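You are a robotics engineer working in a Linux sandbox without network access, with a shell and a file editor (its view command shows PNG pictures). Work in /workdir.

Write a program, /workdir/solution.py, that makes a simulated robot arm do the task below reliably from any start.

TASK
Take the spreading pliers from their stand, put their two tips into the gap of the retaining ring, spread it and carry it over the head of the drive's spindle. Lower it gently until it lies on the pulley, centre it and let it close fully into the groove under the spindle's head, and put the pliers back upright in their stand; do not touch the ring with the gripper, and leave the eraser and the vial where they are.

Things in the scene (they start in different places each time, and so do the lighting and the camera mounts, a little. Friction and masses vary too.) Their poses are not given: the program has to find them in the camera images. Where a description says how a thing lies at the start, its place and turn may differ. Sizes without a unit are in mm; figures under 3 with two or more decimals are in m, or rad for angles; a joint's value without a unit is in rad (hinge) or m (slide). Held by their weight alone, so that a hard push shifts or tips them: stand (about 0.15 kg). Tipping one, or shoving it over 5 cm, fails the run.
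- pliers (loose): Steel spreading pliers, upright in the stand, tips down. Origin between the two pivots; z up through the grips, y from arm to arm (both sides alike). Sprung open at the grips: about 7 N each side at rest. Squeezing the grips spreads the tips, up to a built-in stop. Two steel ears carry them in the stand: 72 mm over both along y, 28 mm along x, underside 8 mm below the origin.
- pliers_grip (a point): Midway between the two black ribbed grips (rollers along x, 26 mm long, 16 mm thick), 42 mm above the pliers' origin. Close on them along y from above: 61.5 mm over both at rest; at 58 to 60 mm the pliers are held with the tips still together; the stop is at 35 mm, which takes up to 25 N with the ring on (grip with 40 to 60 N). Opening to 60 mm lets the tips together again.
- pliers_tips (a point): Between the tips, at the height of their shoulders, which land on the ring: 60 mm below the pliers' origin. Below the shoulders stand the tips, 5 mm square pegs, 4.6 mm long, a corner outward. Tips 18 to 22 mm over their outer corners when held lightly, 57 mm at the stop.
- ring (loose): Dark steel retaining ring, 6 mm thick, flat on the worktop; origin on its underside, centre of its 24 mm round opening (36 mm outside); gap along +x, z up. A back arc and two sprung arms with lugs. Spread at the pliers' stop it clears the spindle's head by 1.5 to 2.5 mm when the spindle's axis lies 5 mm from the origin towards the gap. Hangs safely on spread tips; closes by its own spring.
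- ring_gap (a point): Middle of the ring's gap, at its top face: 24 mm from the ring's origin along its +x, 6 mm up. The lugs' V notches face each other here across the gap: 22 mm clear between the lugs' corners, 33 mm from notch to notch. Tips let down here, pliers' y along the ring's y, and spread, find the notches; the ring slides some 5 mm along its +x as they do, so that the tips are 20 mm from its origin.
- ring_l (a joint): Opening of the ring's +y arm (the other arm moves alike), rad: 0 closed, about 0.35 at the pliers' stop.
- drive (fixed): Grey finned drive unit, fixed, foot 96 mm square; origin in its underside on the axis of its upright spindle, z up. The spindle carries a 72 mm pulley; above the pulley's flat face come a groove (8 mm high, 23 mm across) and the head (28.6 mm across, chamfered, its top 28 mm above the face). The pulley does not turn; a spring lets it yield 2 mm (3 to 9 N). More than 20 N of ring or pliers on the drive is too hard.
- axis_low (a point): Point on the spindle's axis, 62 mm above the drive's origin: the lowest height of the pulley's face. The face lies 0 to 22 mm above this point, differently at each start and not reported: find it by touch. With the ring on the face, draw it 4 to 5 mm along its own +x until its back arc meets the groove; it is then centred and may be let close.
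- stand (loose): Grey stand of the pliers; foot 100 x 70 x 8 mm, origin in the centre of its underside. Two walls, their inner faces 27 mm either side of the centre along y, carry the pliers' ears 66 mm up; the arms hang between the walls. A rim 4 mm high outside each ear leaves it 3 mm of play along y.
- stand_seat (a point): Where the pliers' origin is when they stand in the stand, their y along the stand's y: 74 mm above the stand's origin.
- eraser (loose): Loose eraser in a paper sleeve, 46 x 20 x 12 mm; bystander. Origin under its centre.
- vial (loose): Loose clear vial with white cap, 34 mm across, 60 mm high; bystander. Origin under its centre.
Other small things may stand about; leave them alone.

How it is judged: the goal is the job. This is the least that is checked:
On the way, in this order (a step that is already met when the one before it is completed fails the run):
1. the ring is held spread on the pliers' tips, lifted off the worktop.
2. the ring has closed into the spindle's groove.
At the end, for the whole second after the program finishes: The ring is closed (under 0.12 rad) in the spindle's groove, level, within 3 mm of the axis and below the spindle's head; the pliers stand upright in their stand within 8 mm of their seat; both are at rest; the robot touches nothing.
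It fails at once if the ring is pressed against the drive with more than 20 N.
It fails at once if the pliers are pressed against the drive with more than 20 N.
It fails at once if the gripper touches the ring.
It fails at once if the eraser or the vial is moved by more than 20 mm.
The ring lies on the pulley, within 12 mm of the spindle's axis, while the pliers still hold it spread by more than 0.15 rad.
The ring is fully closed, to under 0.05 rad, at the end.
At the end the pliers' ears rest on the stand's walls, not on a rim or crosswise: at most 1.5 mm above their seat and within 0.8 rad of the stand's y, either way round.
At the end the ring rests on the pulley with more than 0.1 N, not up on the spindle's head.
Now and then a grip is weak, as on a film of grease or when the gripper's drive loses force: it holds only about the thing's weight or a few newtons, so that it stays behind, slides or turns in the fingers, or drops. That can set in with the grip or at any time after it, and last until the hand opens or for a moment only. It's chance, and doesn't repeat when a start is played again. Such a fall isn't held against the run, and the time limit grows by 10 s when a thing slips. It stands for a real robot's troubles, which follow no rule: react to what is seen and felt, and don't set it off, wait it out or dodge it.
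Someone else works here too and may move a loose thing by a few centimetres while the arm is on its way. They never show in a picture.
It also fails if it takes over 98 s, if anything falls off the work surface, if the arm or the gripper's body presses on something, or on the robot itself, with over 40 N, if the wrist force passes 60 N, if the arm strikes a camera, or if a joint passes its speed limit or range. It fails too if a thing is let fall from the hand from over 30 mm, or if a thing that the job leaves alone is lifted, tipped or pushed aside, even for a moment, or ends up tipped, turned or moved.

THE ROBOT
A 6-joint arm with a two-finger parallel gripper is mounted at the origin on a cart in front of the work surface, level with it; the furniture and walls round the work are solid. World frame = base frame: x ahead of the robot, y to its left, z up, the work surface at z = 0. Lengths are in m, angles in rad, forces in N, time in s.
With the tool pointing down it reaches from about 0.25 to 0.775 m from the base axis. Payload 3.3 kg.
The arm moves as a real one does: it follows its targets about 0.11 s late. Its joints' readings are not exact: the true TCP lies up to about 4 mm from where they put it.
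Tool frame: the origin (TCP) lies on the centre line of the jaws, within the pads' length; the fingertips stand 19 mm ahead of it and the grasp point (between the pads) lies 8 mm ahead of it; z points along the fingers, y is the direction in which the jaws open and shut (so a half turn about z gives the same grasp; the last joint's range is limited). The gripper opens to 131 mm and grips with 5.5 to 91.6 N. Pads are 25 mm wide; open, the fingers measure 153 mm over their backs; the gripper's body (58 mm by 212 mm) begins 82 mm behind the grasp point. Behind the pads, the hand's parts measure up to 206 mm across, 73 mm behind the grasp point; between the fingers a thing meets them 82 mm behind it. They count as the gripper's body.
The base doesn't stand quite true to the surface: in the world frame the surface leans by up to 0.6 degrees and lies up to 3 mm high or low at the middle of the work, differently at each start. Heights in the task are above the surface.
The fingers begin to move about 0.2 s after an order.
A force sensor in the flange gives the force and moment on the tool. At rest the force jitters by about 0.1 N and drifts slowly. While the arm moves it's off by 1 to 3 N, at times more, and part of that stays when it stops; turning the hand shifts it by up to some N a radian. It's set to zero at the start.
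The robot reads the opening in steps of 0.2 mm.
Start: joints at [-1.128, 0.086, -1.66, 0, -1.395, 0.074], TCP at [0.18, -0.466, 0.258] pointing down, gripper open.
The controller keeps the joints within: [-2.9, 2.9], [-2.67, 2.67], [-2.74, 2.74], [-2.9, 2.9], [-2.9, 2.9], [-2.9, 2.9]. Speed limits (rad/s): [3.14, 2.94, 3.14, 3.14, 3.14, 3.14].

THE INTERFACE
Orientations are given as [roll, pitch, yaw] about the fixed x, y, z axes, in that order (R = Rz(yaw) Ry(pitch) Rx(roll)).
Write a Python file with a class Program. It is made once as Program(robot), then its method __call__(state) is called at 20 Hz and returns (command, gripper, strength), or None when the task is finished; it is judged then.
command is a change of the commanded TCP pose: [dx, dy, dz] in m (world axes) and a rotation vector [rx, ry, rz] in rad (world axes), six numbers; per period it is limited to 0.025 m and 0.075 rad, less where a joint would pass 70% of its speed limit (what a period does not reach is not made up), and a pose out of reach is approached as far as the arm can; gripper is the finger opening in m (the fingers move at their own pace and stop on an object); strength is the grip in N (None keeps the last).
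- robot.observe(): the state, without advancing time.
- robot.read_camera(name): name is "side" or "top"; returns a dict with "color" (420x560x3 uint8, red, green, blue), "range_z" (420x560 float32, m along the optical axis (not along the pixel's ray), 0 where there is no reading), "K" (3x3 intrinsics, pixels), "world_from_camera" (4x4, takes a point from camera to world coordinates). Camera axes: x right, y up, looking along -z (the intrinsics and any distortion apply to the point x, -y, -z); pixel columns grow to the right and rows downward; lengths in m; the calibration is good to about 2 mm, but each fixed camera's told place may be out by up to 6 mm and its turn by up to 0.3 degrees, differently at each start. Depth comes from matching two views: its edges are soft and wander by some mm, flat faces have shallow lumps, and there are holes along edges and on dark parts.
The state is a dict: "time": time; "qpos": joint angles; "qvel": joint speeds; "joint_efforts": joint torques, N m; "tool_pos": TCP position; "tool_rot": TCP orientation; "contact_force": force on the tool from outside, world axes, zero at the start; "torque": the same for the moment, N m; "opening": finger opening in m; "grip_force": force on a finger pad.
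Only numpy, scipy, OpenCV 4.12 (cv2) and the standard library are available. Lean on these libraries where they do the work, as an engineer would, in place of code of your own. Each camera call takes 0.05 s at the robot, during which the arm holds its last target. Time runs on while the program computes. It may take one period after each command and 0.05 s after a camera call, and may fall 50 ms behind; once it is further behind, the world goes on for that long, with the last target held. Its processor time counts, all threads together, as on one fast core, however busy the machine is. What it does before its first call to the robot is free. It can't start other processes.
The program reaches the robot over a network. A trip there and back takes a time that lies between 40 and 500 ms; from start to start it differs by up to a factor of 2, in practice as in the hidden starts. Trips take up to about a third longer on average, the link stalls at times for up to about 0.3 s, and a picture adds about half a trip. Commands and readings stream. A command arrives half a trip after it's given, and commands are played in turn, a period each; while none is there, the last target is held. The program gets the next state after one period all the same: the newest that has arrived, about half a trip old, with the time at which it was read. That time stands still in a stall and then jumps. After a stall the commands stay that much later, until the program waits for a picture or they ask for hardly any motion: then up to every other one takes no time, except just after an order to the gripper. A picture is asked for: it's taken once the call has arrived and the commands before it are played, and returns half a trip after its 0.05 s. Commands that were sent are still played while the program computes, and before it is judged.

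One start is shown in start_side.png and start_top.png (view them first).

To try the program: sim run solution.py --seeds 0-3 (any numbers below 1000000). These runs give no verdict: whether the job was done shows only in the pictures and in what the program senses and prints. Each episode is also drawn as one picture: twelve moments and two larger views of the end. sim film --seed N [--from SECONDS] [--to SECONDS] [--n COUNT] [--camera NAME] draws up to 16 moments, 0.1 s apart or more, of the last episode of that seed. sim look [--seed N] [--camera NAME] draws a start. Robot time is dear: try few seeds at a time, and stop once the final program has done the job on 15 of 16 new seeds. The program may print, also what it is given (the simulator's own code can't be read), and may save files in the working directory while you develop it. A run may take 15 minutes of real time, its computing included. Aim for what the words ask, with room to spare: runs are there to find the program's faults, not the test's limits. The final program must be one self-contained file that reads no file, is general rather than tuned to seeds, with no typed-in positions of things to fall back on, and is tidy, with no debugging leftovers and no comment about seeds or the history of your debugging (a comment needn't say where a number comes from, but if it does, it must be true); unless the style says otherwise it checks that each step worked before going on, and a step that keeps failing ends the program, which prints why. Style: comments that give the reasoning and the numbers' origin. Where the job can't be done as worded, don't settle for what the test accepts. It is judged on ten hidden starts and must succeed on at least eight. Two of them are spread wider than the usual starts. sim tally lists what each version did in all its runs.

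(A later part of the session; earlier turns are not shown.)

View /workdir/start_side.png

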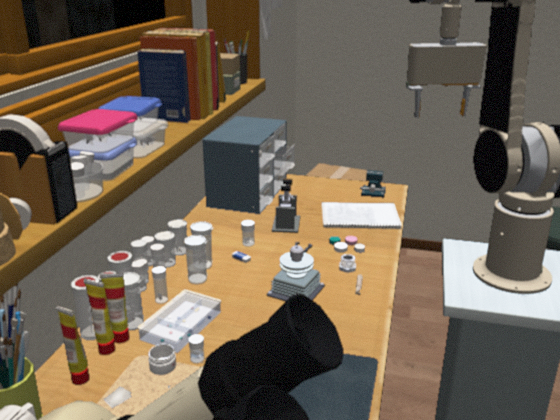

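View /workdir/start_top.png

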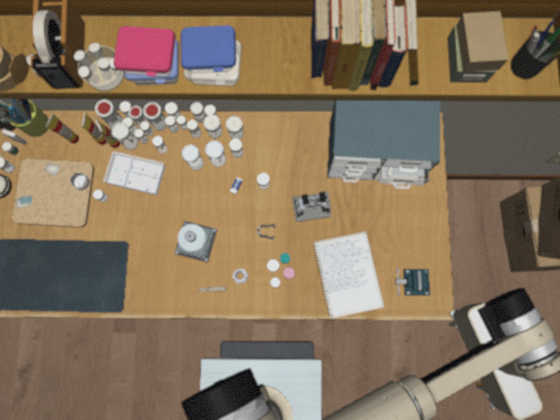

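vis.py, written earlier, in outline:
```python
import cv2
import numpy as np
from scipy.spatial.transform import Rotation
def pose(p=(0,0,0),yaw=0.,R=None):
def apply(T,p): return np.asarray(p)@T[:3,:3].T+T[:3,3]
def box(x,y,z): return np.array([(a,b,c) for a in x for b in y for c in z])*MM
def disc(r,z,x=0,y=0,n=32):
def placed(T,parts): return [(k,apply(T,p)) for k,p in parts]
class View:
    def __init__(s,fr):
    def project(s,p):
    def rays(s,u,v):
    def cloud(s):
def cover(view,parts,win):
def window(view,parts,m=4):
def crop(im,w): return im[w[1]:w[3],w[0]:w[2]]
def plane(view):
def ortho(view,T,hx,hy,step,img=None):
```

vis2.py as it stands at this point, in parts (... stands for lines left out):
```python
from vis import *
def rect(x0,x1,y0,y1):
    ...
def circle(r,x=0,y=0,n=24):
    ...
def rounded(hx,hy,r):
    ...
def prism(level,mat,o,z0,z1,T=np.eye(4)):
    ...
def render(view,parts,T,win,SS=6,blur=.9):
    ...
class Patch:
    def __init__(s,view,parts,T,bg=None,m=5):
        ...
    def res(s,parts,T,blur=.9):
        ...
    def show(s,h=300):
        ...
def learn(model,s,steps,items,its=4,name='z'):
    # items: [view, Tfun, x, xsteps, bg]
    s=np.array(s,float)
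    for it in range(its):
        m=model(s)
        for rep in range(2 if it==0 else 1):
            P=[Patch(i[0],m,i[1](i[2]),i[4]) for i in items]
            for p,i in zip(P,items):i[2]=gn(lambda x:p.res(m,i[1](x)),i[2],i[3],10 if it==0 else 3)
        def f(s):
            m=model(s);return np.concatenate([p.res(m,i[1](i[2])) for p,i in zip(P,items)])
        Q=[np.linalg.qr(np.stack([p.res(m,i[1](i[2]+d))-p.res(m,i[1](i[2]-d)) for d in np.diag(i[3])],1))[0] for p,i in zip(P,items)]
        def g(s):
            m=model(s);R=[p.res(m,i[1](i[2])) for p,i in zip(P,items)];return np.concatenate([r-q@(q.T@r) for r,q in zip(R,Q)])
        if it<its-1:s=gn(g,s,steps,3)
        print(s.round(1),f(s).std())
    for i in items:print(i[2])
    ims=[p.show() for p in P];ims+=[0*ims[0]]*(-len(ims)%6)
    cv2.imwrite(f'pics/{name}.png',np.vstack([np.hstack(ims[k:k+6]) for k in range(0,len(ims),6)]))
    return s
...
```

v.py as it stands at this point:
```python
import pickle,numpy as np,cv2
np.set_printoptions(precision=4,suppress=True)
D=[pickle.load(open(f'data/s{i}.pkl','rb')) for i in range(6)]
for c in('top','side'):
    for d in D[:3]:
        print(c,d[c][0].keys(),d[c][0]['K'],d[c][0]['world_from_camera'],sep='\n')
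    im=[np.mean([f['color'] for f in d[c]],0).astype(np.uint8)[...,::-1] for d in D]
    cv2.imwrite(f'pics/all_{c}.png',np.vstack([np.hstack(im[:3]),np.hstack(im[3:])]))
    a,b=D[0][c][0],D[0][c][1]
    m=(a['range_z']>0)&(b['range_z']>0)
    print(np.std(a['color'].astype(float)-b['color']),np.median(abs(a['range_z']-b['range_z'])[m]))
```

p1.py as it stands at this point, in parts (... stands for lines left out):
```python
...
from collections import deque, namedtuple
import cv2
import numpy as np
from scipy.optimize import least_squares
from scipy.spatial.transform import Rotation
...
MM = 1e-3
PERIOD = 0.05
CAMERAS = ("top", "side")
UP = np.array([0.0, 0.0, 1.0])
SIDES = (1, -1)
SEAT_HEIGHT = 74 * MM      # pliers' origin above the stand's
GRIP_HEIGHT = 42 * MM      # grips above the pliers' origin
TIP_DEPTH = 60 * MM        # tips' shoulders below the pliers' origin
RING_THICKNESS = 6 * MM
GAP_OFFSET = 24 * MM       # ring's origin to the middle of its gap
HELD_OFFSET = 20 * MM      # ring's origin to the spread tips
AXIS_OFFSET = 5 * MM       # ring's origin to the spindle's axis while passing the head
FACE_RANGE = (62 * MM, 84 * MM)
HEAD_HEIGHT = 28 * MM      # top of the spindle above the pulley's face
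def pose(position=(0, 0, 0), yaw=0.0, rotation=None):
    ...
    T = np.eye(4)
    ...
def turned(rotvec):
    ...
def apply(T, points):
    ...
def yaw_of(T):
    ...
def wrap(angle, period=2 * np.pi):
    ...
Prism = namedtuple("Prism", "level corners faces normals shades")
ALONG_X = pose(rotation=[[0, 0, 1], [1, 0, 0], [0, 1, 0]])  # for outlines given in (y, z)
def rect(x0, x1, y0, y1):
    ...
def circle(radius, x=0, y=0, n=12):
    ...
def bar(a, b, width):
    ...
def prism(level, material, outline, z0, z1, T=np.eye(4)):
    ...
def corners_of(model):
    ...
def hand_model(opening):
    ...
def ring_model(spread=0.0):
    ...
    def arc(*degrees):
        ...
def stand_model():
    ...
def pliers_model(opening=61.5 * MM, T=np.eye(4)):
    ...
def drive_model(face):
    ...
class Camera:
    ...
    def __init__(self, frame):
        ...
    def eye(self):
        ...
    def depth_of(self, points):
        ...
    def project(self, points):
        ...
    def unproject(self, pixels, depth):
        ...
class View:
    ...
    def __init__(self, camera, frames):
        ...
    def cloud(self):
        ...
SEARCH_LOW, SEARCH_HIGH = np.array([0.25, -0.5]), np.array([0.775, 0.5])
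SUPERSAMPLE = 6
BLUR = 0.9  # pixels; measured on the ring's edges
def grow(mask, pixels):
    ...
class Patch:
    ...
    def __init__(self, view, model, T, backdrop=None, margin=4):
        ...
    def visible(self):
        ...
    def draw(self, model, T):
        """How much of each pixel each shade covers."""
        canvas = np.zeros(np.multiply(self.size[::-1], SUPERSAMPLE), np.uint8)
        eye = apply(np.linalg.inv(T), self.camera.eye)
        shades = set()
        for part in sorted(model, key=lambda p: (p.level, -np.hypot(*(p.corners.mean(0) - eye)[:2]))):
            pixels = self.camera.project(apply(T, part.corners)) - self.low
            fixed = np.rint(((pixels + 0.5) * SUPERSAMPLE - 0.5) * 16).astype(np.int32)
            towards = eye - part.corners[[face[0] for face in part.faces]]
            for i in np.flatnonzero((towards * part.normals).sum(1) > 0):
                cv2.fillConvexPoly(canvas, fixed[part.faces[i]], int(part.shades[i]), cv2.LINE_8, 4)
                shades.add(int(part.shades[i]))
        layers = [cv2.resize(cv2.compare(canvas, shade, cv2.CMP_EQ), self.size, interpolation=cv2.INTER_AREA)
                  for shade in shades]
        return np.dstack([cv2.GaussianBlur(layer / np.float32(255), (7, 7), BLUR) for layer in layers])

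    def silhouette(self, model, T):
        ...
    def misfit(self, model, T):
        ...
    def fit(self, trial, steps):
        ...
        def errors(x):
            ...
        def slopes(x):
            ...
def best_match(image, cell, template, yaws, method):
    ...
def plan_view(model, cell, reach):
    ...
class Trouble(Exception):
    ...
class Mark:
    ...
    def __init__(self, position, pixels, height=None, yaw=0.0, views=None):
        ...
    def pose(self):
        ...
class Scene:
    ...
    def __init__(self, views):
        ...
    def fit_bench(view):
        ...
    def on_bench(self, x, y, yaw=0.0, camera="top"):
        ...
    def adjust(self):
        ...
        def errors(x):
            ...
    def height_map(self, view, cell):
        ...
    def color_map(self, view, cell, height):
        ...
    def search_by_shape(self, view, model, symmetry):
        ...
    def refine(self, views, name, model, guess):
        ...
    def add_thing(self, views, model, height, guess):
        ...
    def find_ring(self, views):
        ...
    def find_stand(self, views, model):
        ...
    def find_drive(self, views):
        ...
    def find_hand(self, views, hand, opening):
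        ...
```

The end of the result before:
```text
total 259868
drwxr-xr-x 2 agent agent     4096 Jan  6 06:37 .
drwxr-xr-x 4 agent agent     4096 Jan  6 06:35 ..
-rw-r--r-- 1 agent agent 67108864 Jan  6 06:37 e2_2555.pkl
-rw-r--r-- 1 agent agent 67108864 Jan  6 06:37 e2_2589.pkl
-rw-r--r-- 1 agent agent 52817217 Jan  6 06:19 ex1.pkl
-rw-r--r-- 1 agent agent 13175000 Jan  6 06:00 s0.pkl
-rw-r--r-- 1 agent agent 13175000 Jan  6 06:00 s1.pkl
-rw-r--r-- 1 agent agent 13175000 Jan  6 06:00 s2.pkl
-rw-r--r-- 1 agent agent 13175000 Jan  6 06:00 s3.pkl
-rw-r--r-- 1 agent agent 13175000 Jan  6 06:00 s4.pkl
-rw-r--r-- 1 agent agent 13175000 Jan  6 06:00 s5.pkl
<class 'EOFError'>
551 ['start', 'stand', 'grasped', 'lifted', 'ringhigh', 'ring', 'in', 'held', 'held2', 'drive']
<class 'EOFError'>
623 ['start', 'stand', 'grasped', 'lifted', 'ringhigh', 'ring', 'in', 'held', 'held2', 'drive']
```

```bash
cd /workdir; rm data/e2_*; cat > t6.py <<'E'
import pickle
from p1 import *
np.set_printoptions(precision=2,suppress=True,linewidth=160)
rows=[]
for n in(2,3):
    log,pics=pickle.load(open(f'data/r{n}.pkl','rb'))
    for c in CAMERAS:
        r=[]
        for k in(3,5,8,9):
            d=pics[k];v=View(Camera(d[c][0]),d[c]);u,w=v.camera.project(d['st']['tool_pos']-.05*UP).astype(int);h=45
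            r.append(cv2.resize(v.color[w-h:w+h,u-h:u+h,::-1],(450,450),interpolation=cv2.INTER_CUBIC))
        rows.append(np.hstack(r))
    if n==3:
      for tag,sl in(('grasp',np.s_[14::3]),('lift',np.s_[:20:3]),('touch',np.s_[-44:-10]),('spread',np.s_[::2]),('liftring',np.s_[:16:2]),('lower',np.s_[-45:-10:2])):
        for st,T,g,_ in [l for l in log if l[3]==tag][sl]:print(tag,round(st['time'],2),'z %.2f cmd %.2f'%(st['tool_pos'][2]*1e3,T[2,3]*1e3),st['contact_force'],'g %.1f %.1f %.1f'%(g*1e3,st['opening']*1e3,st['grip_force']))
cv2.imwrite('pics/z.png',np.clip(np.vstack(rows),0,255).astype(np.uint8))
E
python3 t6.py
```

View /workdir/pics/z.png

```text
grasp 7.44 z 137.09 cmd 117.92 [-2.02 -0.09 -0.3 ] g 90.0 89.9 0.0
grasp 7.58 z 127.06 cmd 110.97 [-1.71 -0.32  0.03] g 90.0 89.9 0.0
grasp 7.73 z 117.70 cmd 109.58 [-1.55 -0.34 -0.03] g 59.0 89.9 0.0
grasp 7.88 z 110.81 cmd 109.58 [-1.73 -0.25 -0.16] g 59.0 89.9 0.0
grasp 8.03 z 109.78 cmd 109.58 [-1.77 -0.17 -0.11] g 59.0 89.9 0.0
grasp 8.2 z 109.79 cmd 109.58 [-1.63  0.04 -0.06] g 59.0 68.4 0.0
grasp 8.35 z 109.89 cmd 109.58 [-3.14  1.96  9.58] g 59.0 59.5 8.9
grasp 8.5 z 109.86 cmd 109.58 [-3.01  1.65  8.08] g 59.0 59.3 8.7
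grasp 8.62 z 109.87 cmd 109.58 [-2.82  1.84  8.12] g 59.0 59.3 8.7
grasp 8.79 z 109.87 cmd 109.58 [-2.72  1.89  8.27] g 59.0 59.3 8.7
grasp 8.95 z 109.88 cmd 109.58 [-3.14  1.72  8.34] g 59.0 59.3 8.7
lift 10.17 z 109.87 cmd 110.09 [-2.68  1.73  8.17] g 59.0 59.3 8.7
lift 10.33 z 109.86 cmd 117.61 [-2.68  1.9   8.1 ] g 59.0 59.3 8.7
lift 10.47 z 109.90 cmd 133.05 [-1.53  0.73  4.82] g 59.0 59.3 8.3
lift 10.64 z 119.96 cmd 154.05 [-2.64 -0.03 -3.72] g 59.0 59.3 7.4
lift 10.78 z 140.52 cmd 177.41 [-2.15  0.27 -2.77] g 59.0 59.3 7.4
lift 10.93 z 164.58 cmd 199.58 [-1.7  -0.19 -1.88] g 59.0 59.3 7.4
lift 11.08 z 188.17 cmd 217.18 [-1.57  0.48 -2.76] g 59.0 59.3 7.4
touch 21.16 z 109.85 cmd 108.14 [ 0.47 -1.22 -1.88] g 59.0 59.3 7.3
touch 21.21 z 109.78 cmd 107.89 [ 0.7  -1.25 -1.98] g 59.0 59.3 7.3
touch 21.27 z 109.68 cmd 107.64 [ 0.31 -1.05 -2.17] g 59.0 59.3 7.3
touch 21.31 z 109.59 cmd 107.39 [ 0.53 -1.23 -1.46] g 59.0 59.3 7.3
touch 21.36 z 109.35 cmd 107.14 [ 0.37 -1.07 -1.65] g 59.0 59.3 7.3
touch 21.42 z 108.94 cmd 106.89 [ 0.51 -1.27 -1.68] g 59.0 59.3 7.3
touch 21.47 z 108.53 cmd 106.64 [ 0.44 -1.04 -1.78] g 59.0 59.3 7.3
touch 21.51 z 108.25 cmd 106.39 [ 0.53 -1.18 -1.66] g 59.0 59.3 7.3
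touch 21.56 z 107.90 cmd 106.14 [ 0.39 -1.09 -1.67] g 59.0 59.3 7.3
touch 21.61 z 107.61 cmd 105.89 [ 0.28 -1.43 -1.8 ] g 59.0 59.3 7.3
touch 21.67 z 107.28 cmd 105.64 [ 0.42 -1.12 -1.67] g 59.0 59.3 7.3
touch 21.71 z 107.07 cmd 105.39 [ 0.61 -1.23 -1.71] g 59.0 59.3 7.3
touch 21.76 z 106.82 cmd 105.14 [ 0.53 -1.25 -1.63] g 59.0 59.3 7.3
touch 21.81 z 106.56 cmd 104.89 [ 0.51 -1.22 -1.35] g 59.0 59.3 7.3
touch 21.86 z 106.30 cmd 104.64 [ 0.69 -1.13 -1.65] g 59.0 59.3 7.3
touch 21.91 z 106.06 cmd 104.39 [ 0.66 -1.06 -1.71] g 59.0 59.3 7.3
touch 21.96 z 105.80 cmd 104.14 [ 0.3  -1.32 -1.79] g 59.0 59.3 7.3
touch 22.02 z 105.51 cmd 103.89 [ 0.42 -1.06 -1.83] g 59.0 59.3 7.3
touch 22.06 z 105.29 cmd 103.64 [ 0.42 -1.21 -1.86] g 59.0 59.3 7.3
touch 22.11 z 105.05 cmd 103.39 [ 0.82 -1.46 -1.63] g 59.0 59.3 7.3
touch 22.15 z 104.83 cmd 103.14 [ 0.52 -1.39 -1.73] g 59.0 59.3 7.3
touch 22.2 z 104.58 cmd 102.89 [ 0.32 -1.1  -1.75] g 59.0 59.3 7.3
touch 22.25 z 104.32 cmd 102.64 [ 0.43 -1.05 -1.78] g 59.0 59.3 7.3
touch 22.29 z 104.13 cmd 102.39 [ 0.32 -1.29 -1.08] g 59.0 59.3 7.4
touch 22.33 z 103.96 cmd 102.14 [ 0.26 -1.05 -0.59] g 59.0 59.3 7.5
touch 22.42 z 103.70 cmd 101.89 [ 0.09 -1.26  1.23] g 59.0 59.3 7.7
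touch 22.47 z 103.57 cmd 103.70 [-0.05 -1.12  2.35] g 59.0 59.3 7.8
touch 22.52 z 103.44 cmd 103.70 [-0.08 -1.22  3.5 ] g 59.0 59.3 7.9
touch 22.55 z 103.34 cmd 103.70 [-0.11 -1.3   4.44] g 59.0 59.3 7.9
touch 22.61 z 103.23 cmd 103.70 [-0.36 -1.31  5.17] g 59.0 59.3 8.1
touch 22.66 z 103.21 cmd 103.70 [-0.35 -1.14  5.02] g 59.0 59.3 8.1
touch 22.71 z 103.23 cmd 103.70 [-0.46 -1.06  5.25] g 59.0 59.3 8.0
touch 22.77 z 103.22 cmd 103.70 [-0.27 -1.18  5.04] g 59.0 59.3 8.0
touch 22.82 z 103.23 cmd 103.70 [-0.39 -1.18  4.98] g 59.0 59.3 8.0
spread 24.68 z 103.80 cmd 103.80 [ 0.36 -1.25 -1.47] g 58.0 59.3 7.5
spread 24.79 z 103.78 cmd 104.00 [ 0.19 -1.27 -1.26] g 56.0 59.3 7.5
spread 24.89 z 103.78 cmd 104.20 [ 0.34 -1.24 -1.56] g 54.0 59.3 7.5
spread 24.97 z 103.79 cmd 104.40 [ 0.46 -1.11 -1.67] g 52.0 58.8 7.6
spread 25.06 z 104.04 cmd 104.60 [ 0.37 -0.79 -1.76] g 50.0 57.5 7.8
spread 25.19 z 104.31 cmd 104.80 [ 0.27 -1.08 -1.94] g 48.0 55.1 7.8
spread 25.28 z 104.41 cmd 105.00 [ 0.31 -0.91 -1.99] g 46.0 53.3 7.9
spread 25.39 z 104.61 cmd 105.20 [ 0.33 -0.9  -1.9 ] g 44.0 51.1 8.1
spread 25.49 z 105.07 cmd 105.40 [ 0.5  -1.13 -1.99] g 42.0 49.1 8.2
spread 25.58 z 105.43 cmd 105.60 [ 0.31 -1.01 -2.1 ] g 40.0 47.3 8.4
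spread 25.69 z 105.71 cmd 105.80 [ 0.46 -1.29 -1.85] g 38.0 45.1 8.5
spread 25.78 z 105.91 cmd 106.00 [ 0.39 -0.95 -1.84] g 36.0 43.3 8.7
spread 25.88 z 106.10 cmd 106.10 [ 0.22 -1.07 -2.01] g 25.0 41.5 8.9
spread 25.99 z 106.33 cmd 106.10 [ 0.36 -0.9  -2.27] g 25.0 39.1 9.1
spread 26.08 z 106.50 cmd 106.10 [ 0.22 -0.99 -2.25] g 25.0 37.3 9.3
spread 26.19 z 106.53 cmd 106.10 [ 0.11 -1.12 -2.1 ] g 25.0 34.0 17.5
spread 26.27 z 106.54 cmd 106.10 [ 0.39 -0.91 -2.15] g 25.0 32.6 49.9
spread 26.38 z 106.54 cmd 106.10 [ 0.38 -1.03 -2.15] g 25.0 32.6 49.9
spread 26.49 z 106.54 cmd 106.10 [ 0.48 -1.11 -1.97] g 25.0 32.6 49.9
spread 26.58 z 106.55 cmd 106.10 [ 0.17 -1.09 -2.11] g 25.0 32.6 49.9
liftring 26.69 z 106.54 cmd 106.54 [ 0.45 -0.93 -2.07] g 25.0 32.6 49.9
liftring 26.79 z 106.54 cmd 109.88 [ 0.19 -1.25 -2.23] g 25.0 32.6 49.9
liftring 26.89 z 106.68 cmd 115.78 [ 0.68 -1.11 -2.41] g 25.0 32.6 49.9
liftring 26.96 z 107.81 cmd 122.91 [ 0.52 -1.22 -2.86] g 25.0 32.6 49.9
liftring 27.08 z 113.75 cmd 129.62 [ 0.3  -1.51 -2.73] g 25.0 32.6 49.9
liftring 27.19 z 121.63 cmd 134.39 [ 0.14 -1.44 -2.6 ] g 25.0 32.6 49.9
liftring 27.29 z 128.87 cmd 136.10 [ 0.24 -0.88 -2.19] g 25.0 32.6 49.9
liftring 27.38 z 133.96 cmd 136.10 [ 0.52 -1.   -1.59] g 25.0 32.6 49.9
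lower 43.69 z 176.28 cmd 173.91 [-2.34 -0.71 -1.74] g 25.0 32.6 49.9
lower 43.82 z 175.40 cmd 173.21 [-2.35 -0.67 -1.86] g 25.0 32.6 49.9
lower 43.9 z 174.81 cmd 172.51 [-2.29 -0.48 -1.73] g 25.0 32.6 49.9
lower 44.01 z 174.05 cmd 171.81 [-2.29 -0.57 -1.66] g 25.0 32.6 49.9
lower 44.11 z 173.35 cmd 171.11 [-2.06 -0.53 -1.74] g 25.0 32.6 49.9
lower 44.21 z 172.65 cmd 170.41 [-2.32 -0.63 -1.7 ] g 25.0 32.6 49.9
lower 44.32 z 171.89 cmd 169.71 [-2.21 -0.57 -1.57] g 25.0 32.6 49.9
lower 44.4 z 171.31 cmd 169.01 [-2.16 -0.56 -1.64] g 25.0 32.6 49.9
lower 44.52 z 170.49 cmd 168.31 [-2.42 -0.53 -1.78] g 25.0 32.6 49.9
lower 44.61 z 169.86 cmd 167.61 [-2.42 -0.63 -1.54] g 25.0 32.6 49.9
lower 44.72 z 169.10 cmd 166.91 [-2.16 -0.48 -1.78] g 25.0 32.6 49.9
lower 44.82 z 168.39 cmd 166.21 [-2.09 -0.27 -1.7 ] g 25.0 32.6 49.9
lower 44.91 z 167.75 cmd 165.51 [-2.31 -0.64 -1.62] g 25.0 32.6 49.9
lower 45.02 z 167.12 cmd 164.81 [-2.98 -0.29  1.03] g 25.0 32.6 49.9
lower 45.1 z 166.74 cmd 167.12 [-3.04 -0.69  1.78] g 25.0 32.6 49.9
lower 45.21 z 166.09 cmd 167.12 [-2.91 -0.29  3.31] g 25.0 32.6 49.9
lower 45.32 z 166.04 cmd 167.12 [-2.84 -0.63  3.59] g 25.0 32.6 49.9
lower 45.41 z 166.03 cmd 167.12 [-3.01 -0.45  3.59] g 25.0 32.6 49.9
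```

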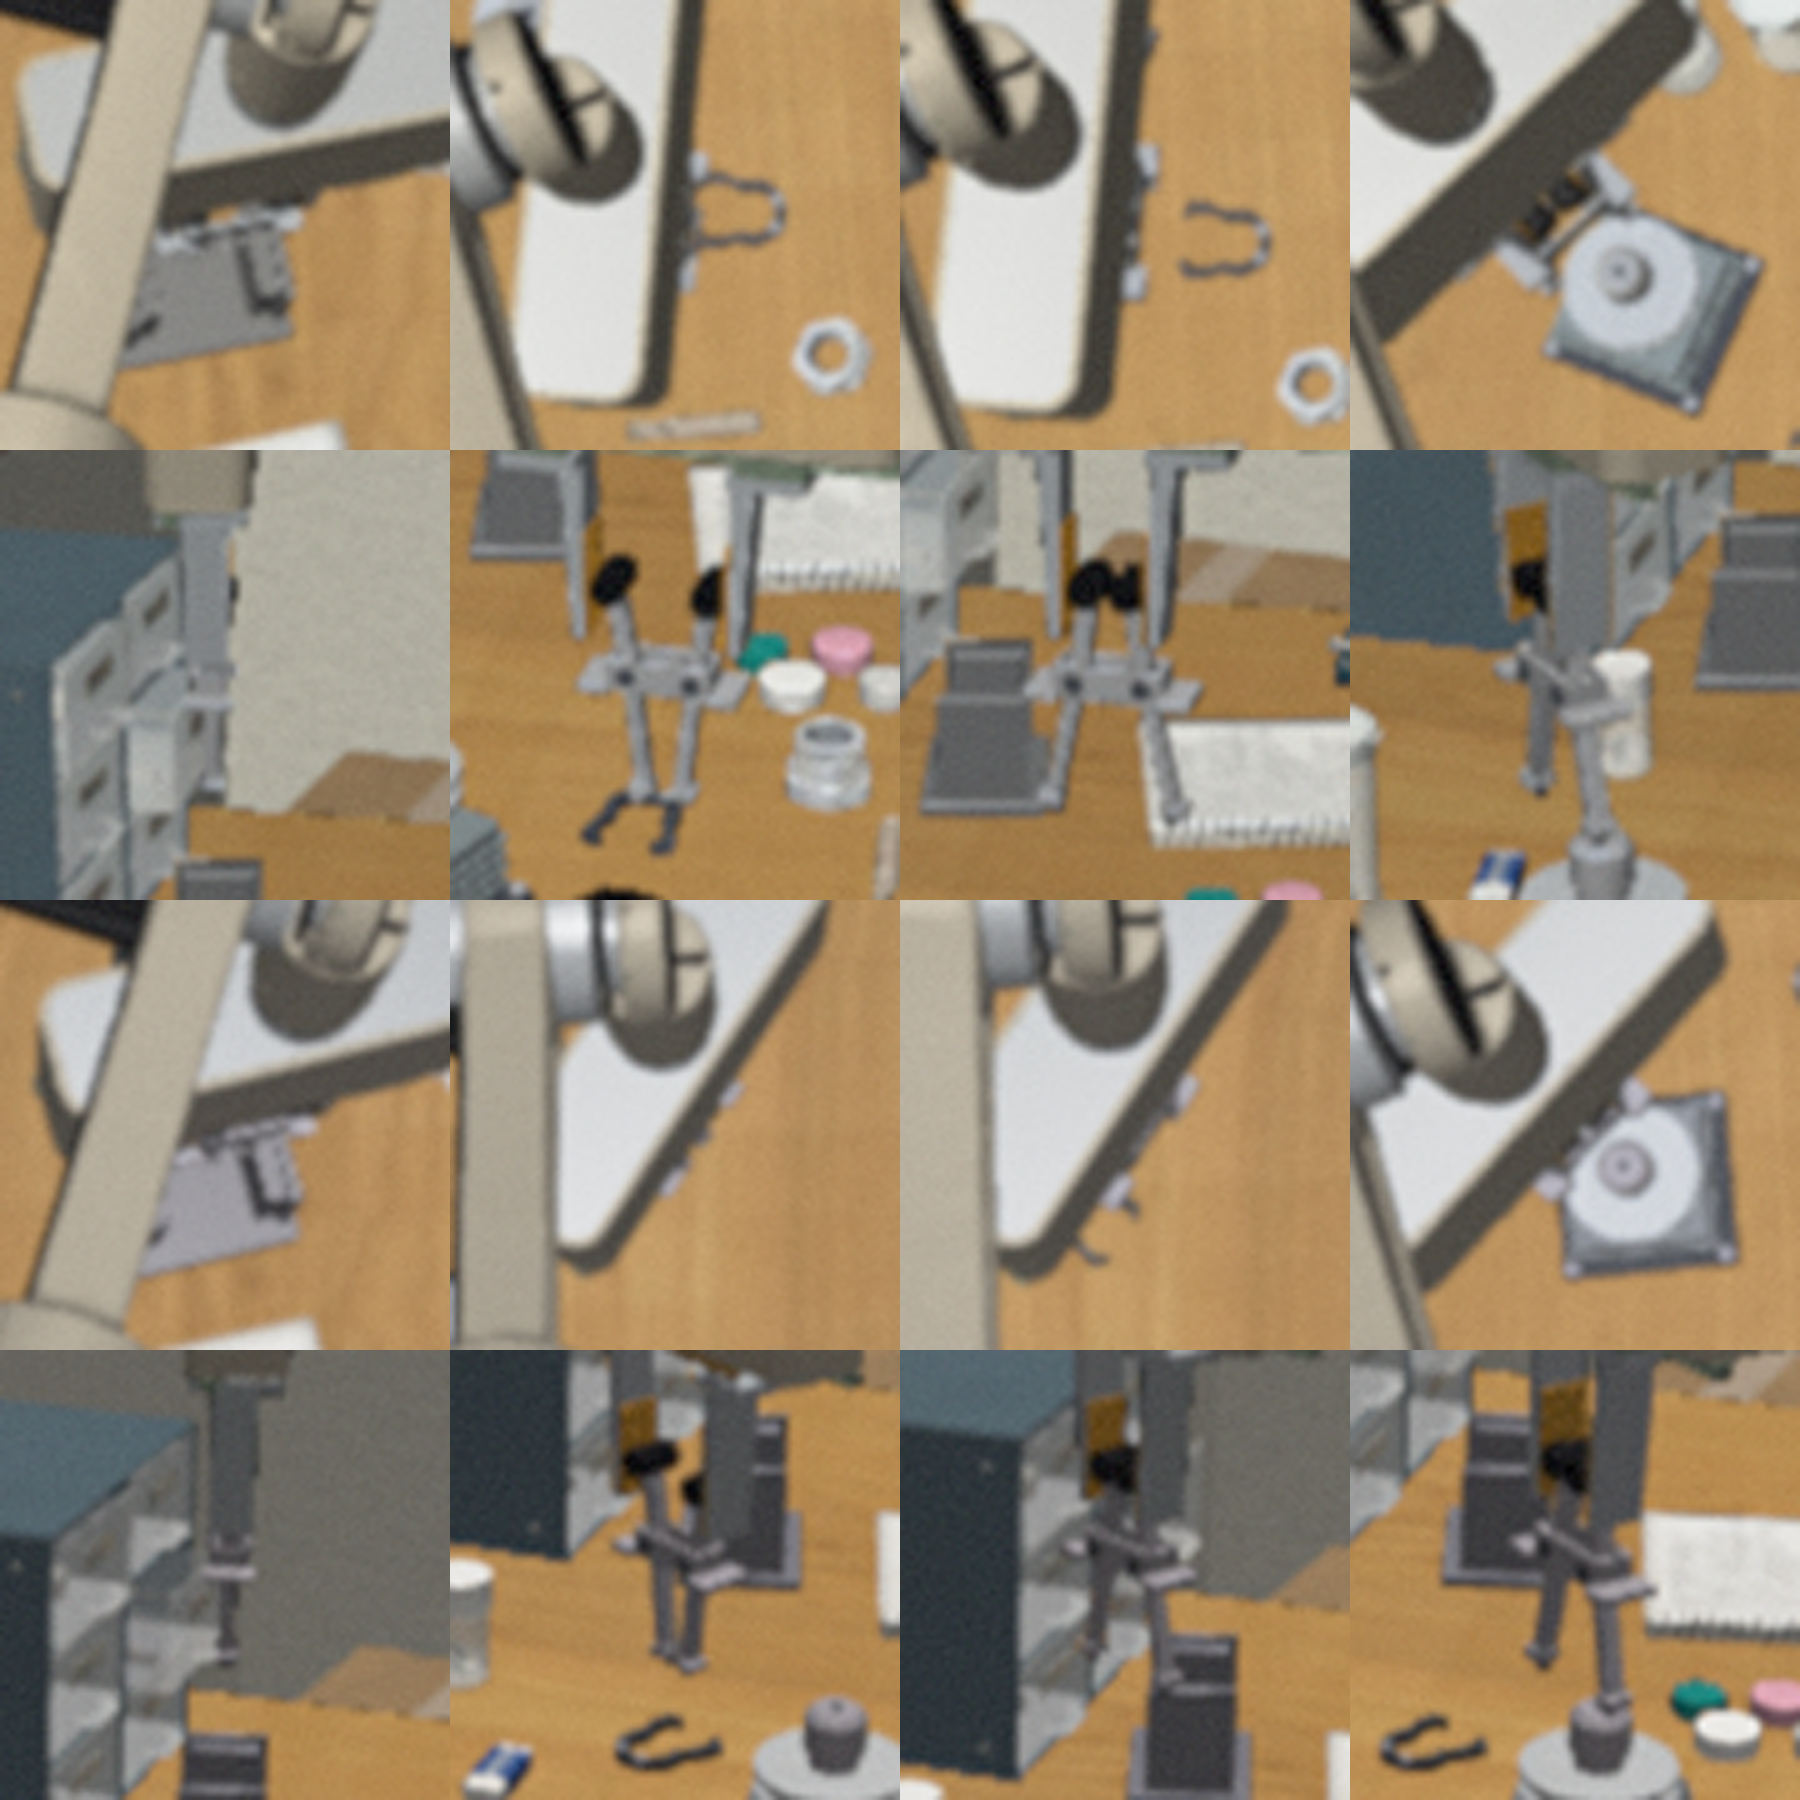

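```bash
cd /workdir; cat > learn.py <<'E'
import pickle,sys
from p1 import *
from vis import gn
np.set_printoptions(precision=4,suppress=True,linewidth=160)
def show(p,m,T,h=300):
    A=p.draw(m,T);out=np.zeros_like(p.color)
    for c in range(3):
        B=np.dstack([A,(1-A.sum(2))*p.behind[...,c]])[p.used];out[...,c][p.used]=B@np.linalg.lstsq(B,p.color[...,c][p.used],rcond=None)[0]
    f=h/max(p.size)
    return np.clip(np.vstack([cv2.warpAffine(x,np.array([[f,0,0],[0,f,0.]]),(h,h),flags=cv2.INTER_CUBIC) for x in(p.color,out)])[...,::-1],0,255).astype(np.uint8)
def learn(S,items,name,its=4,margin=4):
    K=list(S);s=np.array([S[k] for k in K],float);N=lambda s:type('S',(),dict(zip(K,s)))
    for it in range(its):
        n=N(s)
        for mg in((9,margin) if it==0 else (margin,)):
            P=[Patch(i[0],*i[1](n,i[2]),i[4],mg) for i in items]
            for p,i in zip(P,items):i[2]=i[2]+p.fit(lambda x:i[1](n,i[2]+x),i[3])
        Q=[np.linalg.qr(np.stack([p.misfit(*i[1](n,i[2]+d))-p.misfit(*i[1](n,i[2]-d)) for d in np.diag(i[3])],1))[0] for p,i in zip(P,items)]
        def g(s):
            n=N(s);R=[p.misfit(*i[1](n,i[2])) for p,i in zip(P,items)];return np.concatenate([r-q@(q.T@r) for r,q in zip(R,Q)])
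        if it<its-1:s=gn(g,s,np.full(len(s),.7),2)
        print({k:round(float(v),1) for k,v in zip(K,s)},g(s).std(),flush=True)
    for i,p in zip(items,P):print(i[2],round(p.rms,1))
    ims=[show(p,*i[1](n,i[2])) for p,i in zip(P,items)][:18];ims+=[0*ims[0]]*(-len(ims)%6)
    cv2.imwrite(f'pics/{name}.png',np.vstack([np.hstack(ims[k:k+6]) for k in range(0,len(ims),6)]))
def H(st):return pose(st['tool_pos'],rotation=Rotation.from_euler('xyz',st['tool_rot']).as_matrix()@np.diag([1,-1,-1]))
def VW(d,c):return View(Camera(d[c][0]),d[c])
def hand(s,op):
    c=circle(s.r,n=16);b=c+np.sign(c)*(s.hx-s.r,s.hy-s.r)
    m=[prism(6,0,b,s.z0,s.z1),prism(7,8,b*(1-s.rim/29,1-s.rim/106),s.z1,s.z1),prism(8,9,circle(s.nr0,n=24),s.z1,s.z1+s.nh),prism(9,1,circle(s.nr,n=24),s.z1+s.nh,s.z1+80)];p=op*500
    for g in SIDES:m+=[prism(4,2,rect(-s.fw,s.fw,g*(p+s.pt),g*(p+s.ft)),-19,s.cz),prism(4,3,rect(-s.pw,s.pw,g*p,g*(p+s.pt)),-19,s.pz),prism(5,10,rect(g*s.cx0,g*s.cx1,g*(p+s.pt),g*(p+s.cy)),s.cz,s.z0)]
    return m
def pl(s,op,T):
    sq=(61.5*MM-op)/2/(s.lev*MM);m=[]
    for g in SIDES:
        pv=np.array([0,g*s.pv,0])*MM;arm=T@pose(pv)@turned((g*sq,0,0))@pose(-pv)@ALONG_X
        m+=[prism(2,4,rect(g*s.b0,g*s.b1,-s.by,s.by),-s.bz,s.bz,T),prism(2,5,rect(-14,14,g*s.e0,g*36),-8,s.ez,T),prism(1,6,bar((g*s.ty,-56),(g*s.pv,0),s.aw),-s.ax,s.ax,arm),prism(0,11,rect(g*s.ty-s.sw,g*s.ty+s.sw,-60,s.sz),-s.sx,s.sx,arm),prism(3,6,bar((g*s.pv,4),(g*s.uy,36),s.aw),-s.ax,s.ax,arm),prism(4,7,circle(8,g*22.75,s.gz),-13,13,arm)]
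    return m
HS=dict(hx=28.5,hy=105.5,r=13,z0=80,z1=183,rim=1.5,nr0=21,nh=10,nr=23,fw=12,pt=2,ft=9,pw=11,pz=26,cx0=-14,cx1=14,cy=36,cz=68)
if __name__=='__main__':
  R=[pickle.load(open(f'data/{n}.pkl','rb'))[1] for n in('r2','r3','ex1')];w=sys.argv[1];items=[]
  if w=='hand':
    for pics,ks in zip(R,[(1,),(1,),(2,3,5,6,7)]):
        for c in CAMERAS:
            for k in ks:
                d=pics[k];v=VW(d,c)
                items.append([v,lambda s,x,d=d,v=v:(hand(s,d['st']['opening']),pose(v.camera.T[:3,:2]@x)@H(d['st'])),np.zeros(2),[MM]*2,VW(pics[0],c).color])
    learn(HS,items,w,6)
  if w=='pliers':
    for pics,ks in zip(R,[(4,8,9),(5,7,9)]):
        bg=np.median([VW(pics[k],'side').color for k in(0,1,3,4,5,7,9)],0)
        for k in ks:
            d=pics[k];v=VW(d,'side')
            def f(s,x,d=d,v=v):
                h=type('S',(),HS|{k:getattr(s,k) for k in HS if hasattr(s,k)})
                return hand(h,d['st']['opening'])+pl(s,d['st']['opening'],pose((x[2],0,x[3]))@turned((x[4],0,0))@pose(-.042*UP)),pose(v.camera.T[:3,:2]@x[:2])@H(d['st'])
            items.append([v,f,np.array([0,0,0,.004,0]),[MM]*4+[.01],VW(pics[3],'side').color])
    learn(dict(lev=42,pv=14,b0=6,b1=9,by=21,bz=6,e0=22,ez=-4,ty=7,aw=7,ax=4,sw=4,sz=-56,sx=6,uy=22,gz=42,z0=80,z1=183,fw=12,ft=9,pt=2,pz=26,cx0=-14,cx1=14,cy=36,cz=68),items,w,6)
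  if w=='stand':
    for pics,x in zip(R,[(.5724,-.208,.166),(.5597,-.2307,.23)]):
        for c,k in(('top',9),('side',8),('side',3)):
            if pics is R[1] and k==8:continue
            v=VW(pics[k],c);p=Scene.fit_bench(v)
            def f(s,x,p=p):
                m=[prism(0,0,rect(-35,35,-50,50),0,8)]
                for g in SIDES:
                    m+=[prism(1,1,rect(-s.a,s.a,g*27,g*39),8,66),prism(1,1,rect(-s.b,s.b,g*39,g*s.c),8,70)]
                return m,pose((x[0],x[1],p@[x[0],x[1],1]),x[2])
            items.append([v,f,np.array(x),[MM,MM,.02],None])
    learn(dict(a=21,b=24,c=45),items,w)
  if w=='drive':
    for i,x in enumerate([(.454,.26,1.08,.078),(.534,.26,.447,.069),(.55,.208,1.156,.076),(.43,.12,.084,.062),(.454,.278,1.146,.075),(.534,.188,1.37,.065)]):
        d=pickle.load(open(f'data/s{i}.pkl','rb'))
        for c in CAMERAS:
            if c=='side' and i in(0,4):continue
            v=VW(d,c);p=Scene.fit_bench(v)
            def f(s,x,p=p):
                z=x[3]/MM
                return [prism(0,0,rect(-48,48,-48,48),0,s.f),prism(1,1,rect(-s.b,s.b,-s.b,s.b),s.f,s.bz),prism(2,5,rect(-s.c,s.c,-s.c,s.c),s.bz,s.cz),prism(3,2,circle(36,n=32),z-s.t,z),prism(4,3,circle(11.5,n=16),z,z+8),prism(5,3,circle(14.3,n=24),z+8,z+s.h),prism(6,4,circle(s.r,n=16),z+s.h,z+28)],pose((x[0],x[1],p@[x[0],x[1],1]),x[2])
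            items.append([v,f,np.array(x),[MM,MM,.02,.002],None])
    learn(dict(f=6,b=40,bz=40,c=34,cz=48,t=10,h=22,r=10),items,w,5)
E
sed -i 's/-np.hypot(\*(p.corners.mean(0) - eye)\[:2\])/-np.hypot(*(p.corners.mean(0) - eye)[:2])/' p1.py
export OMP_NUM_THREADS=1 OPENBLAS_NUM_THREADS=1; for w in hand pliers stand drive; do python3 learn.py $w > o_$w 2>&1 & done; wait; tail -n 30 o_*; python3 -c "
import cv2,numpy as np
cv2.imwrite('pics/z.png',np.vstack([cv2.imread(f'pics/{n}.png')[:600] for n in('pliers','stand','drive')]))"
```

View /workdir/pics/z.png

```text
==> o_drive <==
{'f': 3.6, 'b': 38.2, 'bz': 40.5, 'c': 35.0, 'cz': 44.7, 't': 13.8, 'h': 22.5, 'r': 11.7} 7.202398650701587
{'f': 2.8, 'b': 37.9, 'bz': 40.3, 'c': 35.8, 'cz': 42.7, 't': 13.8, 'h': 22.6, 'r': 12.2} 7.14350449424837
{'f': 2.3, 'b': 37.8, 'bz': 39.5, 'c': 36.2, 'cz': 41.9, 't': 13.9, 'h': 22.5, 'r': 12.3} 7.142345697432418
{'f': 1.9, 'b': 37.9, 'bz': 38.6, 'c': 36.7, 'cz': 41.1, 't': 13.7, 'h': 22.4, 'r': 12.4} 7.134024332817694
{'f': 1.9, 'b': 37.9, 'bz': 38.6, 'c': 36.7, 'cz': 41.1, 't': 13.7, 'h': 22.4, 'r': 12.4} 7.1202803275016056
[0.4559 0.2582 1.0835 0.0816] 5.6
[0.5343 0.2633 0.4465 0.0681] 4.4
[0.5373 0.253  0.4485 0.068 ] 8.8
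[0.5499 0.2092 1.1567 0.0753] 5.5
[0.553  0.2075 1.1591 0.0727] 8.8
[0.4313 0.1191 0.0846 0.063 ] 5.4
[0.4315 0.1229 0.071  0.0629] 7.6
[0.4521 0.2793 1.1458 0.0767] 5.0
[0.5354 0.1821 1.3508 0.0643] 4.9
[0.5323 0.1865 1.3579 0.0641] 10.1

==> o_hand <==
{'hx': 28.0, 'hy': 104.6, 'r': 11.8, 'z0': 82.1, 'z1': 183.7, 'rim': 0.2, 'nr0': 21.7, 'nh': 15.1, 'nr': 24.1, 'fw': 11.8, 'pt': 2.5, 'ft': 9.7, 'pw': 10.6, 'pz': 27.7, 'cx0': -14.8, 'cx1': 15.5, 'cy': 41.3, 'cz': 67.3} 6.314266980605313
{'hx': 28.1, 'hy': 105.2, 'r': 14.6, 'z0': 82.9, 'z1': 183.5, 'rim': -0.4, 'nr0': 21.9, 'nh': 20.5, 'nr': 24.6, 'fw': 11.9, 'pt': 3.2, 'ft': 9.7, 'pw': 9.9, 'pz': 28.3, 'cx0': -17.4, 'cx1': 19.1, 'cy': 45.6, 'cz': 67.4} 6.272176356837744
{'hx': 28.0, 'hy': 104.9, 'r': 14.8, 'z0': 82.9, 'z1': 183.4, 'rim': -0.9, 'nr0': 21.9, 'nh': 21.9, 'nr': 24.7, 'fw': 11.9, 'pt': 3.4, 'ft': 9.8, 'pw': 9.8, 'pz': 29.0, 'cx0': -19.5, 'cx1': 19.4, 'cy': 46.0, 'cz': 66.5} 5.998376269771528
{'hx': 27.3, 'hy': 104.7, 'r': 15.8, 'z0': 81.8, 'z1': 183.4, 'rim': -1.8, 'nr0': 21.9, 'nh': 22.4, 'nr': 24.7, 'fw': 11.9, 'pt': 3.2, 'ft': 9.7, 'pw': 9.9, 'pz': 29.3, 'cx0': -21.5, 'cx1': 21.0, 'cy': 44.5, 'cz': 66.3} 6.010582491398285
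{'hx': 26.9, 'hy': 104.1, 'r': 13.8, 'z0': 81.7, 'z1': 183.7, 'rim': -2.1, 'nr0': 21.8, 'nh': 22.6, 'nr': 24.7, 'fw': 11.9, 'pt': 3.4, 'ft': 9.6, 'pw': 9.8, 'pz': 29.9, 'cx0': -22.9, 'cx1': 22.1, 'cy': 42.8, 'cz': 65.8} 5.849406232848065
{'hx': 26.9, 'hy': 104.1, 'r': 13.8, 'z0': 81.7, 'z1': 183.7, 'rim': -2.1, 'nr0': 21.8, 'nh': 22.6, 'nr': 24.7, 'fw': 11.9, 'pt': 3.4, 'ft': 9.6, 'pw': 9.8, 'pz': 29.9, 'cx0': -22.9, 'cx1': 22.1, 'cy': 42.8, 'cz': 65.8} 5.851651507072212
[-0.0032  0.006 ] 5.0
[-0.0097 -0.0075] 8.1
[0.0013 0.0029] 6.1
[-0.0002  0.0068] 6.0
[-0.0024  0.005 ] 4.8
[-0.0028  0.0036] 3.2
[-0.0017  0.0047] 4.6
[-0.0031  0.0044] 6.5
[-0.0029  0.0042] 6.4
[-0.0012 -0.0094] 5.1
[ 0.0028 -0.0104] 7.3
[-0.0012 -0.0092] 7.1
[ 0.0005 -0.008 ] 5.5
[ 0.0005 -0.0084] 5.5

==> o_pliers <==
{'lev': 44.3, 'pv': 14.9, 'b0': 5.3, 'b1': 9.8, 'by': 23.3, 'bz': 6.6, 'e0': 22.6, 'ez': -4.0, 'ty': 7.3, 'aw': 6.5, 'ax': 3.8, 'sw': 5.1, 'sz': -57.4, 'sx': 6.4, 'uy': 22.0, 'gz': 41.7, 'z0': 77.7, 'z1': 182.3, 'fw': 12.0, 'ft': 10.2, 'pt': 3.3, 'pz': 25.8, 'cx0': -15.5, 'cx1': 17.0, 'cy': 39.7, 'cz': 66.5} 7.625891189042781
{'lev': 45.0, 'pv': 14.9, 'b0': 5.2, 'b1': 9.9, 'by': 23.4, 'bz': 6.6, 'e0': 22.6, 'ez': -4.0, 'ty': 7.5, 'aw': 6.6, 'ax': 3.8, 'sw': 5.6, 'sz': -59.7, 'sx': 6.5, 'uy': 22.1, 'gz': 41.6, 'z0': 78.3, 'z1': 183.0, 'fw': 11.7, 'ft': 10.3, 'pt': 3.4, 'pz': 27.2, 'cx0': -18.3, 'cx1': 19.6, 'cy': 42.4, 'cz': 67.2} 7.541813462592163
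{'lev': 45.0, 'pv': 14.9, 'b0': 5.5, 'b1': 9.8, 'by': 23.6, 'bz': 6.8, 'e0': 22.5, 'ez': -3.8, 'ty': 7.5, 'aw': 6.6, 'ax': 3.8, 'sw': 5.8, 'sz': -59.3, 'sx': 6.2, 'uy': 22.3, 'gz': 41.8, 'z0': 76.6, 'z1': 181.6, 'fw': 11.8, 'ft': 10.4, 'pt': 3.5, 'pz': 25.7, 'cx0': -19.5, 'cx1': 19.5, 'cy': 42.5, 'cz': 65.4} 7.5971087609079575
{'lev': 45.7, 'pv': 14.9, 'b0': 5.4, 'b1': 9.8, 'by': 23.6, 'bz': 6.7, 'e0': 22.5, 'ez': -3.9, 'ty': 7.7, 'aw': 6.7, 'ax': 3.7, 'sw': 5.6, 'sz': -59.6, 'sx': 6.2, 'uy': 22.0, 'gz': 41.7, 'z0': 78.5, 'z1': 183.2, 'fw': 11.7, 'ft': 10.3, 'pt': 3.5, 'pz': 27.6, 'cx0': -19.7, 'cx1': 19.4, 'cy': 42.3, 'cz': 67.1} 7.493859905104107
{'lev': 45.3, 'pv': 14.9, 'b0': 5.4, 'b1': 9.9, 'by': 23.5, 'bz': 6.7, 'e0': 22.5, 'ez': -3.9, 'ty': 7.6, 'aw': 6.7, 'ax': 3.8, 'sw': 5.6, 'sz': -59.5, 'sx': 6.7, 'uy': 22.1, 'gz': 41.7, 'z0': 76.8, 'z1': 181.7, 'fw': 11.8, 'ft': 10.3, 'pt': 3.6, 'pz': 25.9, 'cx0': -20.0, 'cx1': 19.4, 'cy': 42.1, 'cz': 65.3} 7.676888634991283
{'lev': 45.3, 'pv': 14.9, 'b0': 5.4, 'b1': 9.9, 'by': 23.5, 'bz': 6.7, 'e0': 22.5, 'ez': -3.9, 'ty': 7.6, 'aw': 6.7, 'ax': 3.8, 'sw': 5.6, 'sz': -59.5, 'sx': 6.7, 'uy': 22.1, 'gz': 41.7, 'z0': 76.8, 'z1': 181.7, 'fw': 11.8, 'ft': 10.3, 'pt': 3.6, 'pz': 25.9, 'cx0': -20.0, 'cx1': 19.4, 'cy': 42.1, 'cz': 65.3} 7.537571565857691
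[-0.0068 -0.0052  0.0001  0.0021 -0.0045] 8.3
[-0.0065 -0.0051 -0.     -0.0008  0.0005] 8.3
[-0.0071 -0.0045 -0.001  -0.0018 -0.0093] 8.7
[-0.0001  0.0073  0.001   0.0001  0.0073] 6.2
[-0.      0.0072  0.0013 -0.0026  0.0133] 6.1
[ 0.0005  0.0067 -0.0004 -0.0029 -0.013 ] 6.4

==> o_stand <==
{'a': 19.3, 'b': 24.3, 'c': 44.7} 6.506043679290843
{'a': 19.2, 'b': 24.3, 'c': 44.7} 6.486458858556101
{'a': 19.2, 'b': 24.3, 'c': 44.8} 6.4961389799853855
{'a': 19.2, 'b': 24.3, 'c': 44.8} 6.495440820360751
[ 0.5723 -0.2076  0.1659] 4.1
[ 0.5757 -0.2024  0.1717] 8.5
[ 0.576  -0.2034  0.1679] 7.4
[ 0.5598 -0.2309  0.2271] 5.1
[ 0.5584 -0.2231  0.2191] 7.4
```

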